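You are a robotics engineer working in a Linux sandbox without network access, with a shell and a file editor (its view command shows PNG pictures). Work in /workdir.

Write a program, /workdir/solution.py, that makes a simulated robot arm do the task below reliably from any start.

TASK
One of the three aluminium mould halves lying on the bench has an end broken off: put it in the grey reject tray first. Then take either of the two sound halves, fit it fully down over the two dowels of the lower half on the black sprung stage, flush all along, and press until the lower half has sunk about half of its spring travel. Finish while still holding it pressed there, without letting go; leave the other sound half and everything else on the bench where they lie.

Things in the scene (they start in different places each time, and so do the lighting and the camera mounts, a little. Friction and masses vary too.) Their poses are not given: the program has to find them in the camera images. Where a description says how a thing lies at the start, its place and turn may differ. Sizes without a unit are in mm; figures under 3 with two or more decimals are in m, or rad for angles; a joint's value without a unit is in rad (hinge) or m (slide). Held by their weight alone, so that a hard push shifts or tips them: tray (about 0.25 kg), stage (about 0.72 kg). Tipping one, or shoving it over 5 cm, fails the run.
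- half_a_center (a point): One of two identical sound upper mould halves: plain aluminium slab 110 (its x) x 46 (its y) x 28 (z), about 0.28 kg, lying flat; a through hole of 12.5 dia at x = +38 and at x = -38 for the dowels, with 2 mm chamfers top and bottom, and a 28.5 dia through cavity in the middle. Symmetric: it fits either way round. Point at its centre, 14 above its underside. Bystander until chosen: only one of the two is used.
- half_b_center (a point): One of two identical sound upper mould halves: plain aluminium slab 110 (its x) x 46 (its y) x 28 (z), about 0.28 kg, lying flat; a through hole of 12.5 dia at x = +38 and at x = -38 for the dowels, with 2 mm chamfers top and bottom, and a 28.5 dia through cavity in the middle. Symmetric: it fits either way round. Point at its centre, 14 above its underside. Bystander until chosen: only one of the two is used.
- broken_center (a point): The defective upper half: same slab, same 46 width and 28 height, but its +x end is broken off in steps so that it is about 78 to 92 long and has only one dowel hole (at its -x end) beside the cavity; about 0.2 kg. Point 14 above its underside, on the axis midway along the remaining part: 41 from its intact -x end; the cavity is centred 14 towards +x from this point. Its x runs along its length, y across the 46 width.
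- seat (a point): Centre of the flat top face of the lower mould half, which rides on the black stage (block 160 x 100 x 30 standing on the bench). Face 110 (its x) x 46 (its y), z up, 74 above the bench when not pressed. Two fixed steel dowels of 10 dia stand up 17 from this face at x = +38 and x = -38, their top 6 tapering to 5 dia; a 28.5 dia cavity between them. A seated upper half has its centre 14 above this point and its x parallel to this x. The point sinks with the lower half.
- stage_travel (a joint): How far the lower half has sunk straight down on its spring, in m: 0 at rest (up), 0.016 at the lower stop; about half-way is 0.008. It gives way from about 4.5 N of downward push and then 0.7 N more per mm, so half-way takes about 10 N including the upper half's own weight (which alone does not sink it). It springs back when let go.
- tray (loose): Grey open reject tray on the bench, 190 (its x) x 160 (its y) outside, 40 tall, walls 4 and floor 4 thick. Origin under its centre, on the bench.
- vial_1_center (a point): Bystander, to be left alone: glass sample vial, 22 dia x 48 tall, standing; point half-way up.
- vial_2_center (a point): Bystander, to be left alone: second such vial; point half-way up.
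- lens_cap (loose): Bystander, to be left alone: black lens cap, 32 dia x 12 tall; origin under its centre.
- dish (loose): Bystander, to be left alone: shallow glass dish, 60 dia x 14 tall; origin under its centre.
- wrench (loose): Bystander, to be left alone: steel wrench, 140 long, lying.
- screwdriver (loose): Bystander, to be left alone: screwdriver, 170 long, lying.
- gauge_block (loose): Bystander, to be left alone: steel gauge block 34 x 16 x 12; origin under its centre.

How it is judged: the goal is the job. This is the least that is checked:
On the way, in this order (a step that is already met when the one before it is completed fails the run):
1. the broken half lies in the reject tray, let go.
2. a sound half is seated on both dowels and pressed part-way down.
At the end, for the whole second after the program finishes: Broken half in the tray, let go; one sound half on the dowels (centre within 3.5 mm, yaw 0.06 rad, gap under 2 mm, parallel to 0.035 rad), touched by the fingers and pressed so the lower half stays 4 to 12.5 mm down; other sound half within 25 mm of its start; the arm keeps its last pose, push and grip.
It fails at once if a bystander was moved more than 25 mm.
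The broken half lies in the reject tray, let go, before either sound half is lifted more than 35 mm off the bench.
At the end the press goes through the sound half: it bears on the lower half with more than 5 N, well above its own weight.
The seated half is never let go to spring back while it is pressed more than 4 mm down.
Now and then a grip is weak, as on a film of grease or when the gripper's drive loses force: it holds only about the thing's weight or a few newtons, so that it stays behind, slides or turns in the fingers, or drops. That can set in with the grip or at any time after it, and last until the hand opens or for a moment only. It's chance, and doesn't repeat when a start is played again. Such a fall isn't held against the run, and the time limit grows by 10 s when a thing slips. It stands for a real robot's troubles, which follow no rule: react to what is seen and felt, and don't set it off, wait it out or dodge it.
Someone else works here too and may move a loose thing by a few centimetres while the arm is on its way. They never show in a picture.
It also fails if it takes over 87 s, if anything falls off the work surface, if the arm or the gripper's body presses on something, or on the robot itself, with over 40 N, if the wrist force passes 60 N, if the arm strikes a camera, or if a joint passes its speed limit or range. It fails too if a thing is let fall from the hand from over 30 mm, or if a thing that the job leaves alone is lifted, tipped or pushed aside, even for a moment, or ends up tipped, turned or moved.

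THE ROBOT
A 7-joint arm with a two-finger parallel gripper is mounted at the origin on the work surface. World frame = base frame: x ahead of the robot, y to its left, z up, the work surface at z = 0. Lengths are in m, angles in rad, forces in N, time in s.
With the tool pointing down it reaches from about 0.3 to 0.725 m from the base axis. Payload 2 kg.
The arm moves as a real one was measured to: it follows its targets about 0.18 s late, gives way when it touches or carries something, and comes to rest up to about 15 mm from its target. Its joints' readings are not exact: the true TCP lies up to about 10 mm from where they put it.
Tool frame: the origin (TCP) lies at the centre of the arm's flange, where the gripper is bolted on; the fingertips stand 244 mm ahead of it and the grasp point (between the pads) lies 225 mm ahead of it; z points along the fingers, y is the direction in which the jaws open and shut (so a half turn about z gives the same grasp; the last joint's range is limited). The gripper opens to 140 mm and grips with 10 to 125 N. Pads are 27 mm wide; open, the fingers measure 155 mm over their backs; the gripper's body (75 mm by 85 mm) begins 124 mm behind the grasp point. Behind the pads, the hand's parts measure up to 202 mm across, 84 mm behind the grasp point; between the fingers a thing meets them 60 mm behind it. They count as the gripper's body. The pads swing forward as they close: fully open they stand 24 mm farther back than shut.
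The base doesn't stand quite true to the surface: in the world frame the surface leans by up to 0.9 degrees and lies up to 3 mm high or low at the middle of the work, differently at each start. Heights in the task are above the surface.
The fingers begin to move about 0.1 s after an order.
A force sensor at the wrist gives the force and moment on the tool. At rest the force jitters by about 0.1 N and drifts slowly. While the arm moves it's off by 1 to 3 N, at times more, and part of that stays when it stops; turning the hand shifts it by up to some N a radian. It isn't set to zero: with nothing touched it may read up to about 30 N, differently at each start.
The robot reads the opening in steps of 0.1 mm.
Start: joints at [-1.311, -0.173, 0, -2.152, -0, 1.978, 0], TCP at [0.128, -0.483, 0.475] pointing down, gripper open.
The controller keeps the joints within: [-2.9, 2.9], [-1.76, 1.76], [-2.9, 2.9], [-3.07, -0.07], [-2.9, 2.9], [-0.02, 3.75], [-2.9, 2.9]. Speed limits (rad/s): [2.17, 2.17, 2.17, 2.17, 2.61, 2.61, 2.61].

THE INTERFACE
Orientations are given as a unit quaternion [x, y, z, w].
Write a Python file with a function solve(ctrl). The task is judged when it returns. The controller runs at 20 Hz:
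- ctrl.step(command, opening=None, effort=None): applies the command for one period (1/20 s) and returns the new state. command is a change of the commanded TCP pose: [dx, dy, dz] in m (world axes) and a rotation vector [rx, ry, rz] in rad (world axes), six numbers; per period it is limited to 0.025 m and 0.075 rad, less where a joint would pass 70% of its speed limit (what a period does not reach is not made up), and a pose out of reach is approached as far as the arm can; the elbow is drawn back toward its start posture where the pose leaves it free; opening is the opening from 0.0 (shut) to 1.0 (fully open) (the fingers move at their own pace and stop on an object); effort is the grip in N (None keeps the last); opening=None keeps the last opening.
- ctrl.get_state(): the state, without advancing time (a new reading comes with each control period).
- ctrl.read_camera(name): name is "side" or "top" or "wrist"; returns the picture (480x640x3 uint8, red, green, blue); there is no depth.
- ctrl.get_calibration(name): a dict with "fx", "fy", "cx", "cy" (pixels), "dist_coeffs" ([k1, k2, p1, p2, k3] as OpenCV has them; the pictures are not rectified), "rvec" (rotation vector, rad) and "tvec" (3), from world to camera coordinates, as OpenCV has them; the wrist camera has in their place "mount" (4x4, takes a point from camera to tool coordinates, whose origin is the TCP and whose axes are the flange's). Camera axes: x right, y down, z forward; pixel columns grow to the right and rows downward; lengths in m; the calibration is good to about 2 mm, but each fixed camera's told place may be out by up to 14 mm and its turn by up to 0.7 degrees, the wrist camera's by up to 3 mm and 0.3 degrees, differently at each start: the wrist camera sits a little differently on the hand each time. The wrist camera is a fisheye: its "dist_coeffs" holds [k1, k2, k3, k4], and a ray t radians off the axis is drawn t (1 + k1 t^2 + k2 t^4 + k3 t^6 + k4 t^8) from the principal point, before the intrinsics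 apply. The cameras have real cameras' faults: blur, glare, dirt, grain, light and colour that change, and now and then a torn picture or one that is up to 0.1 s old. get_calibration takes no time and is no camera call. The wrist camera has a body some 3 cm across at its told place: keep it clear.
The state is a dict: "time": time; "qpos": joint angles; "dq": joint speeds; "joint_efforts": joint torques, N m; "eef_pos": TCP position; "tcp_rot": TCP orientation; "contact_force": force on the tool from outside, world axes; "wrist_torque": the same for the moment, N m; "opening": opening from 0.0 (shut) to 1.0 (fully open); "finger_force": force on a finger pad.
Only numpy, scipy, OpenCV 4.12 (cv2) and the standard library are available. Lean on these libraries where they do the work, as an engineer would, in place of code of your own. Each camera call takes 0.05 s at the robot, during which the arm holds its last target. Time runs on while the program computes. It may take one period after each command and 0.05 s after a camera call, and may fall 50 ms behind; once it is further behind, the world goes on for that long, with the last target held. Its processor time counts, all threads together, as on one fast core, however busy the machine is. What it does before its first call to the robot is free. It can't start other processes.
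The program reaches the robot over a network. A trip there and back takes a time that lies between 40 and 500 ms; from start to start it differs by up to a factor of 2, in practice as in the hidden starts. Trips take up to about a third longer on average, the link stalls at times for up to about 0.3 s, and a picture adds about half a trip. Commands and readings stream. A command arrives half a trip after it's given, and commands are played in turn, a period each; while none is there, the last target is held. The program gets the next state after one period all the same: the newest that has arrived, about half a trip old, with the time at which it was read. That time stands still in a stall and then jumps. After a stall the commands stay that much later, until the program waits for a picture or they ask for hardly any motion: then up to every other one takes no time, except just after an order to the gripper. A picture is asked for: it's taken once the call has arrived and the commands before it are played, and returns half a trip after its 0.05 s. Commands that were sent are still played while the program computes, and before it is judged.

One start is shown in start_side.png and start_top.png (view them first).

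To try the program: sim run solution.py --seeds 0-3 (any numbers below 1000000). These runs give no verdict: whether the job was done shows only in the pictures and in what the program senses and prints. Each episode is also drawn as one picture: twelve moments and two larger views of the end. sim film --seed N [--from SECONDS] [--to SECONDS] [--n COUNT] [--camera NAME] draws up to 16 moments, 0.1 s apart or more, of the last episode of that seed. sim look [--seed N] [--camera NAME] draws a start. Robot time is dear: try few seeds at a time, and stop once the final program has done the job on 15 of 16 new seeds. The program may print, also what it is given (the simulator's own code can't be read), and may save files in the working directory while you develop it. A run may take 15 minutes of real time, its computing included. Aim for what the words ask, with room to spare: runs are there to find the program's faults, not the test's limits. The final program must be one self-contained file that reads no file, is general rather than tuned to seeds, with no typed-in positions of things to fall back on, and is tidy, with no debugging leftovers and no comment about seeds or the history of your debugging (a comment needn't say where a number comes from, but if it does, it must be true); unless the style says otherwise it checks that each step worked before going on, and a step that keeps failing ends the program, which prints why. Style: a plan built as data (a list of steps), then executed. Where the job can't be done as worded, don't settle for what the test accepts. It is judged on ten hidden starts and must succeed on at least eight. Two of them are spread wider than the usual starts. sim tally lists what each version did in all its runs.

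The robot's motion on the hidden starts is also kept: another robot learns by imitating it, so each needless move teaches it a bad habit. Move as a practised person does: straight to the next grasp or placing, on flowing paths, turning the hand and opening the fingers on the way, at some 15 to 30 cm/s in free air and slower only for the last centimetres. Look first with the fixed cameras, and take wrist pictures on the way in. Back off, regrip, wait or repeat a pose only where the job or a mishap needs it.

View /workdir/start_side.png

View /workdir/start_top.png

```bash
cd /workdir; ls -la; sim --help; nproc; python3 -V
```

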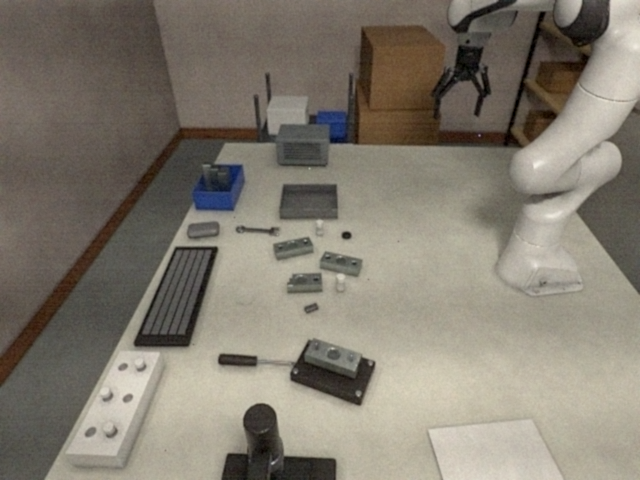

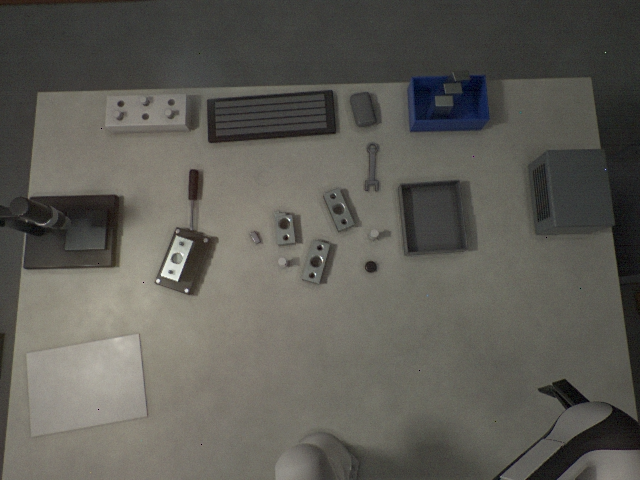

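```text
total 848
drwxr-xr-x  3 agent agent   4096 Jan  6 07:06 .
drwxr-xr-x 23 root  root    4096 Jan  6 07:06 ..
drwxr-xr-x  2 agent agent   4096 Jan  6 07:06 pics
-rw-r--r--  1 agent agent 392372 Jan  1  1970 start_side.png
-rw-r--r--  1 agent agent 459223 Jan  1  1970 start_top.png
usage: sim [-h] {run,look,film,tally} ...

positional arguments:
  {run,look,film,tally}

options:
  -h, --help            show this help message and exit
4
Python 3.13.15
```

```bash
cd /workdir; for c in run look film tally; do sim $c --help; done; ls pics; sim look --seed 1 --camera wrist; sim look --seed 1
```

```text
usage: sim run [-h] [--seeds SEEDS] [--film] program

positional arguments:
  program

options:
  -h, --help     show this help message and exit
  --seeds SEEDS
  --film
usage: sim look [-h] [--seed SEED] [--camera CAMERA]

options:
  -h, --help       show this help message and exit
  --seed SEED
  --camera CAMERA
usage: sim film [-h] [--seed SEED] [--from START] [--to STOP] [--n N]
                [--camera CAMERA]

options:
  -h, --help       show this help message and exit
  --seed SEED
  --from START
  --to STOP
  --n N
  --camera CAMERA
usage: sim tally [-h] [program]

positional arguments:
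  program

options:
  -h, --help  show this help message and exit
picture: /workdir/pics/look_1.png
picture: /workdir/pics/look_2.png
```

```bash
cd /workdir; mkdir -p d; cat > cap.py <<'E'
import numpy as np, cv2, pickle, os, time
def solve(ctrl):
    out={'state':ctrl.get_state()}
    for n in ('side','top','wrist'):
        out[n]=[ctrl.read_camera(n) for _ in range(2)]
        out['c'+n]=ctrl.get_calibration(n)
        print(n,out['c'+n],ctrl.get_state()['time'])
    print(out['state'])
    k=len([f for f in os.listdir('d') if f.startswith('s')])
    pickle.dump(out,open('d/s%d_%d.pkl'%(k,os.getpid()),'wb'))
E
sim run cap.py --seeds 0-1; ls d pics
```

View /workdir/pics/look_1.png

View /workdir/pics/look_2.png

```text
seed 0: ran (3.01 s)
  peaks (forces smoothed over 0.04 s; joint_speed as a share of its limit): {'wrist_N': 0.08, 'joint_speed': 0.0}
  printed:
    side {'fx': 425.88, 'fy': 425.88, 'cx': 319.5, 'cy': 239.5, 'dist_coeffs': array([-0.05,  0.06,  0.  ,  0.  ,  0.  ]), 'rvec': array([ 0.11549401, -2.8081124 ,  1.37697715]), 'tvec': array([0.56872953, 0.10225528, 1.13900541])} 0.525
    top {'fx': 455.19999999999993, 'fy': 455.19999999999993, 'cx': 319.5, 'cy': 239.5, 'dist_coeffs': array([-0.,  0.,  0.,  0.,  0.]), 'rvec': array([ 2.07296348, -2.1405741 ,  0.21408507]), 'tvec': array([-0.01065235,  0.58120462,  1.09800474])} 1.0333
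    wrist {'fx': 419.3, 'fy': 419.0, 'cx': 319.5, 'cy': 239.5, 'dist_coeffs': array([-0.012,  0.   ,  0.   ,  0.   ]), 'mount': array([[-1.07170721e-03,  9.71727714e-01,  2.36101887e-01,
            -7.89846003e-02],
           [-9.99999279e-01, -9.13536085e-04, -7.79316556e-04,
            -1.41855740e-02],
           [-5.41595902e-04, -2.36102552e-01,  9.71727993e-01,
             2.07518162e-02],
           [ 0.00000000e+00,  0.00000000e+00,  0.00000000e+00,
             1.00000000e+00]])} 1.6167
    {'time': 0.0, 'qpos': array([-1.31101166e+00, -1.74389944e-01,  5.46220452e-05, -2.15075191e+00,
           -6.02285008e-08,  1.97806174e+00,  2.23611377e-05]), 'dq': array([-0.00178053, -0.00078547, -0.00173194, -0.00035912,  0.00089432,
            0.00269518,  0.00021943]), 'joint_efforts': array([ -0.06094877, -25.02051091,  -0.23400494,  23.69941278,
             0.66113064,   2.52237198,   0.13837399]), 'eef_pos': array([ 0.12846383, -0.48321652,  0.47600992]), 'tcp_rot': array([ 7.92749000e-01, -6.09547620e-01,  6.70854070e-04,  5.21810601e-04]), 'contact_force': array([  5.76913935,  11.1547955 , -18.68852455]), 'wrist_torque': array([ 0.36994911, -0.00410363,  0.11046624]), 'finger_force': 0.0, 'opening': 1.0}
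seed 1: ran (3.95 s)
  peaks (forces smoothed over 0.04 s; joint_speed as a share of its limit): {'wrist_N': 0.08, 'joint_speed': 0.0}
  printed:
    side {'fx': 425.88, 'fy': 425.88, 'cx': 319.5, 'cy': 239.5, 'dist_coeffs': array([-0.05,  0.06,  0.  ,  0.  ,  0.  ]), 'rvec': array([ 0.05218061, -2.80053729,  1.3812633 ]), 'tvec': array([0.5686496 , 0.07755675, 1.1641752 ])} 0.775
    top {'fx': 455.19999999999993, 'fy': 455.19999999999993, 'cx': 319.5, 'cy': 239.5, 'dist_coeffs': array([-0.,  0.,  0.,  0.,  0.]), 'rvec': array([ 2.06460891, -2.15113997,  0.20880396]), 'tvec': array([0.01939798, 0.5670372 , 1.11724507])} 1.6833
    wrist {'fx': 419.3, 'fy': 419.0, 'cx': 319.5, 'cy': 239.5, 'dist_coeffs': array([-0.012,  0.   ,  0.   ,  0.   ]), 'mount': array([[-1.07170721e-03,  9.71727714e-01,  2.36101887e-01,
            -7.89848208e-02],
           [-9.99999279e-01, -9.13536085e-04, -7.79316556e-04,
            -1.41834169e-02],
           [-5.41595902e-04, -2.36102552e-01,  9.71727993e-01,
             2.07518108e-02],
           [ 0.00000000e+00,  0.00000000e+00,  0.00000000e+00,
             1.00000000e+00]])} 2.5333
    {'time': 0.0, 'qpos': array([-1.31099766e+00, -1.74382278e-01,  2.69541456e-06, -2.15076739e+00,
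            3.90874953e-06,  1.97809518e+00, -6.00516205e-06]), 'dq': array([-0.00156701, -0.0004279 ,  0.00189149,  0.00039263,  0.00134185,
            0.00140314,  0.00059874]), 'joint_efforts': array([  0.31275997, -25.17796236,   0.20620353,  23.67576946,
             0.68043745,   2.51024391,   0.13654264]), 'eef_pos': array([ 0.12844535, -0.48322334,  0.4760017 ]), 'tcp_rot': array([ 7.92745840e-01, -6.09551722e-01,  6.78772590e-04,  5.19952456e-04]), 'contact_force': array([  1.67950871, -10.58677158,  -4.81780934]), 'wrist_torque': array([ 0.02547168, -0.01587833,  0.03267508]), 'finger_force': 0.0, 'opening': 1.0}
2 run
d:
s0_991.pkl
s1_992.pkl

pics:
look_1.png
look_2.png
```

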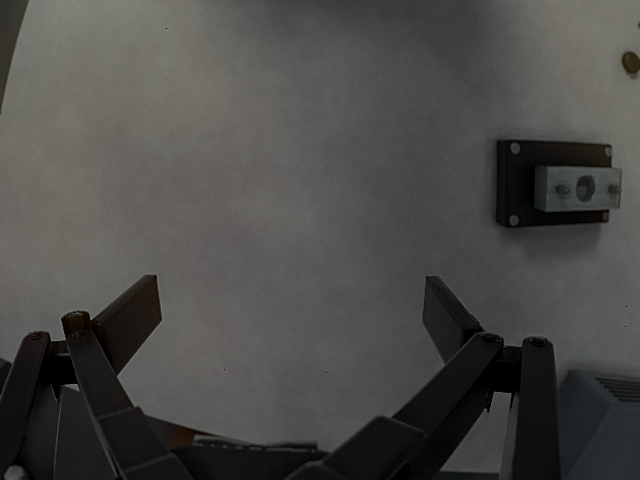

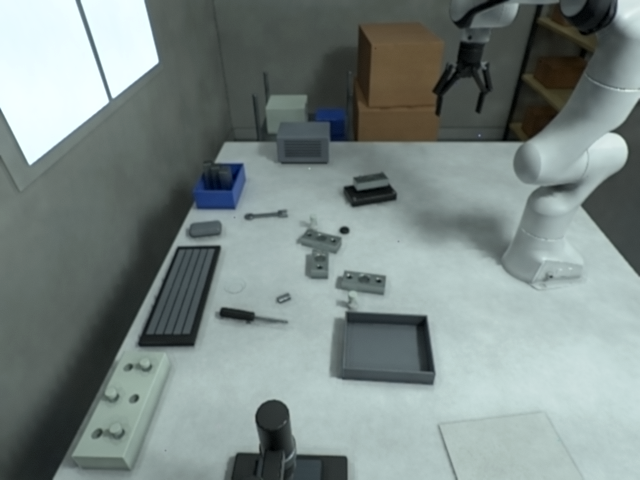

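```bash
cd /workdir; sed -i 's/^ *print.*$//' cap.py; sim run cap.py --seeds 2-11 | grep ran; ls d; cat > mont.py <<'E'
import pickle,glob,cv2,numpy as np
fs=sorted(glob.glob('d/s*.pkl'),key=lambda f:int(f.split('_')[1][:-4]))
D=[pickle.load(open(f,'rb')) for f in fs]
for k in range(2):
  ims=[d['top'][0][:,:,::-1] for d in D[6*k:6*k+6]]
  cv2.imwrite(f'pics/m{k}.png',np.vstack([np.hstack(ims[:3]),np.hstack(ims[3:])]))
E
python3 mont.py
```

View /workdir/pics/m0.png

View /workdir/pics/m1.png

```text
seed 2: ran (3.93 s)
seed 3: ran (3.68 s)
seed 4: ran (3.18 s)
seed 5: ran (3.3 s)
seed 6: ran (3.24 s)
seed 7: ran (3.96 s)
seed 8: ran (3.96 s)
seed 9: ran (3.23 s)
seed 10: ran (3.58 s)
seed 11: ran (3.23 s)
s0_991.pkl
s10_4565.pkl
s11_4645.pkl
s1_992.pkl
s2_1745.pkl
s3_1747.pkl
s4_1748.pkl
s5_1746.pkl
s6_3143.pkl
s7_3146.pkl
s8_3152.pkl
s9_3149.pkl
```

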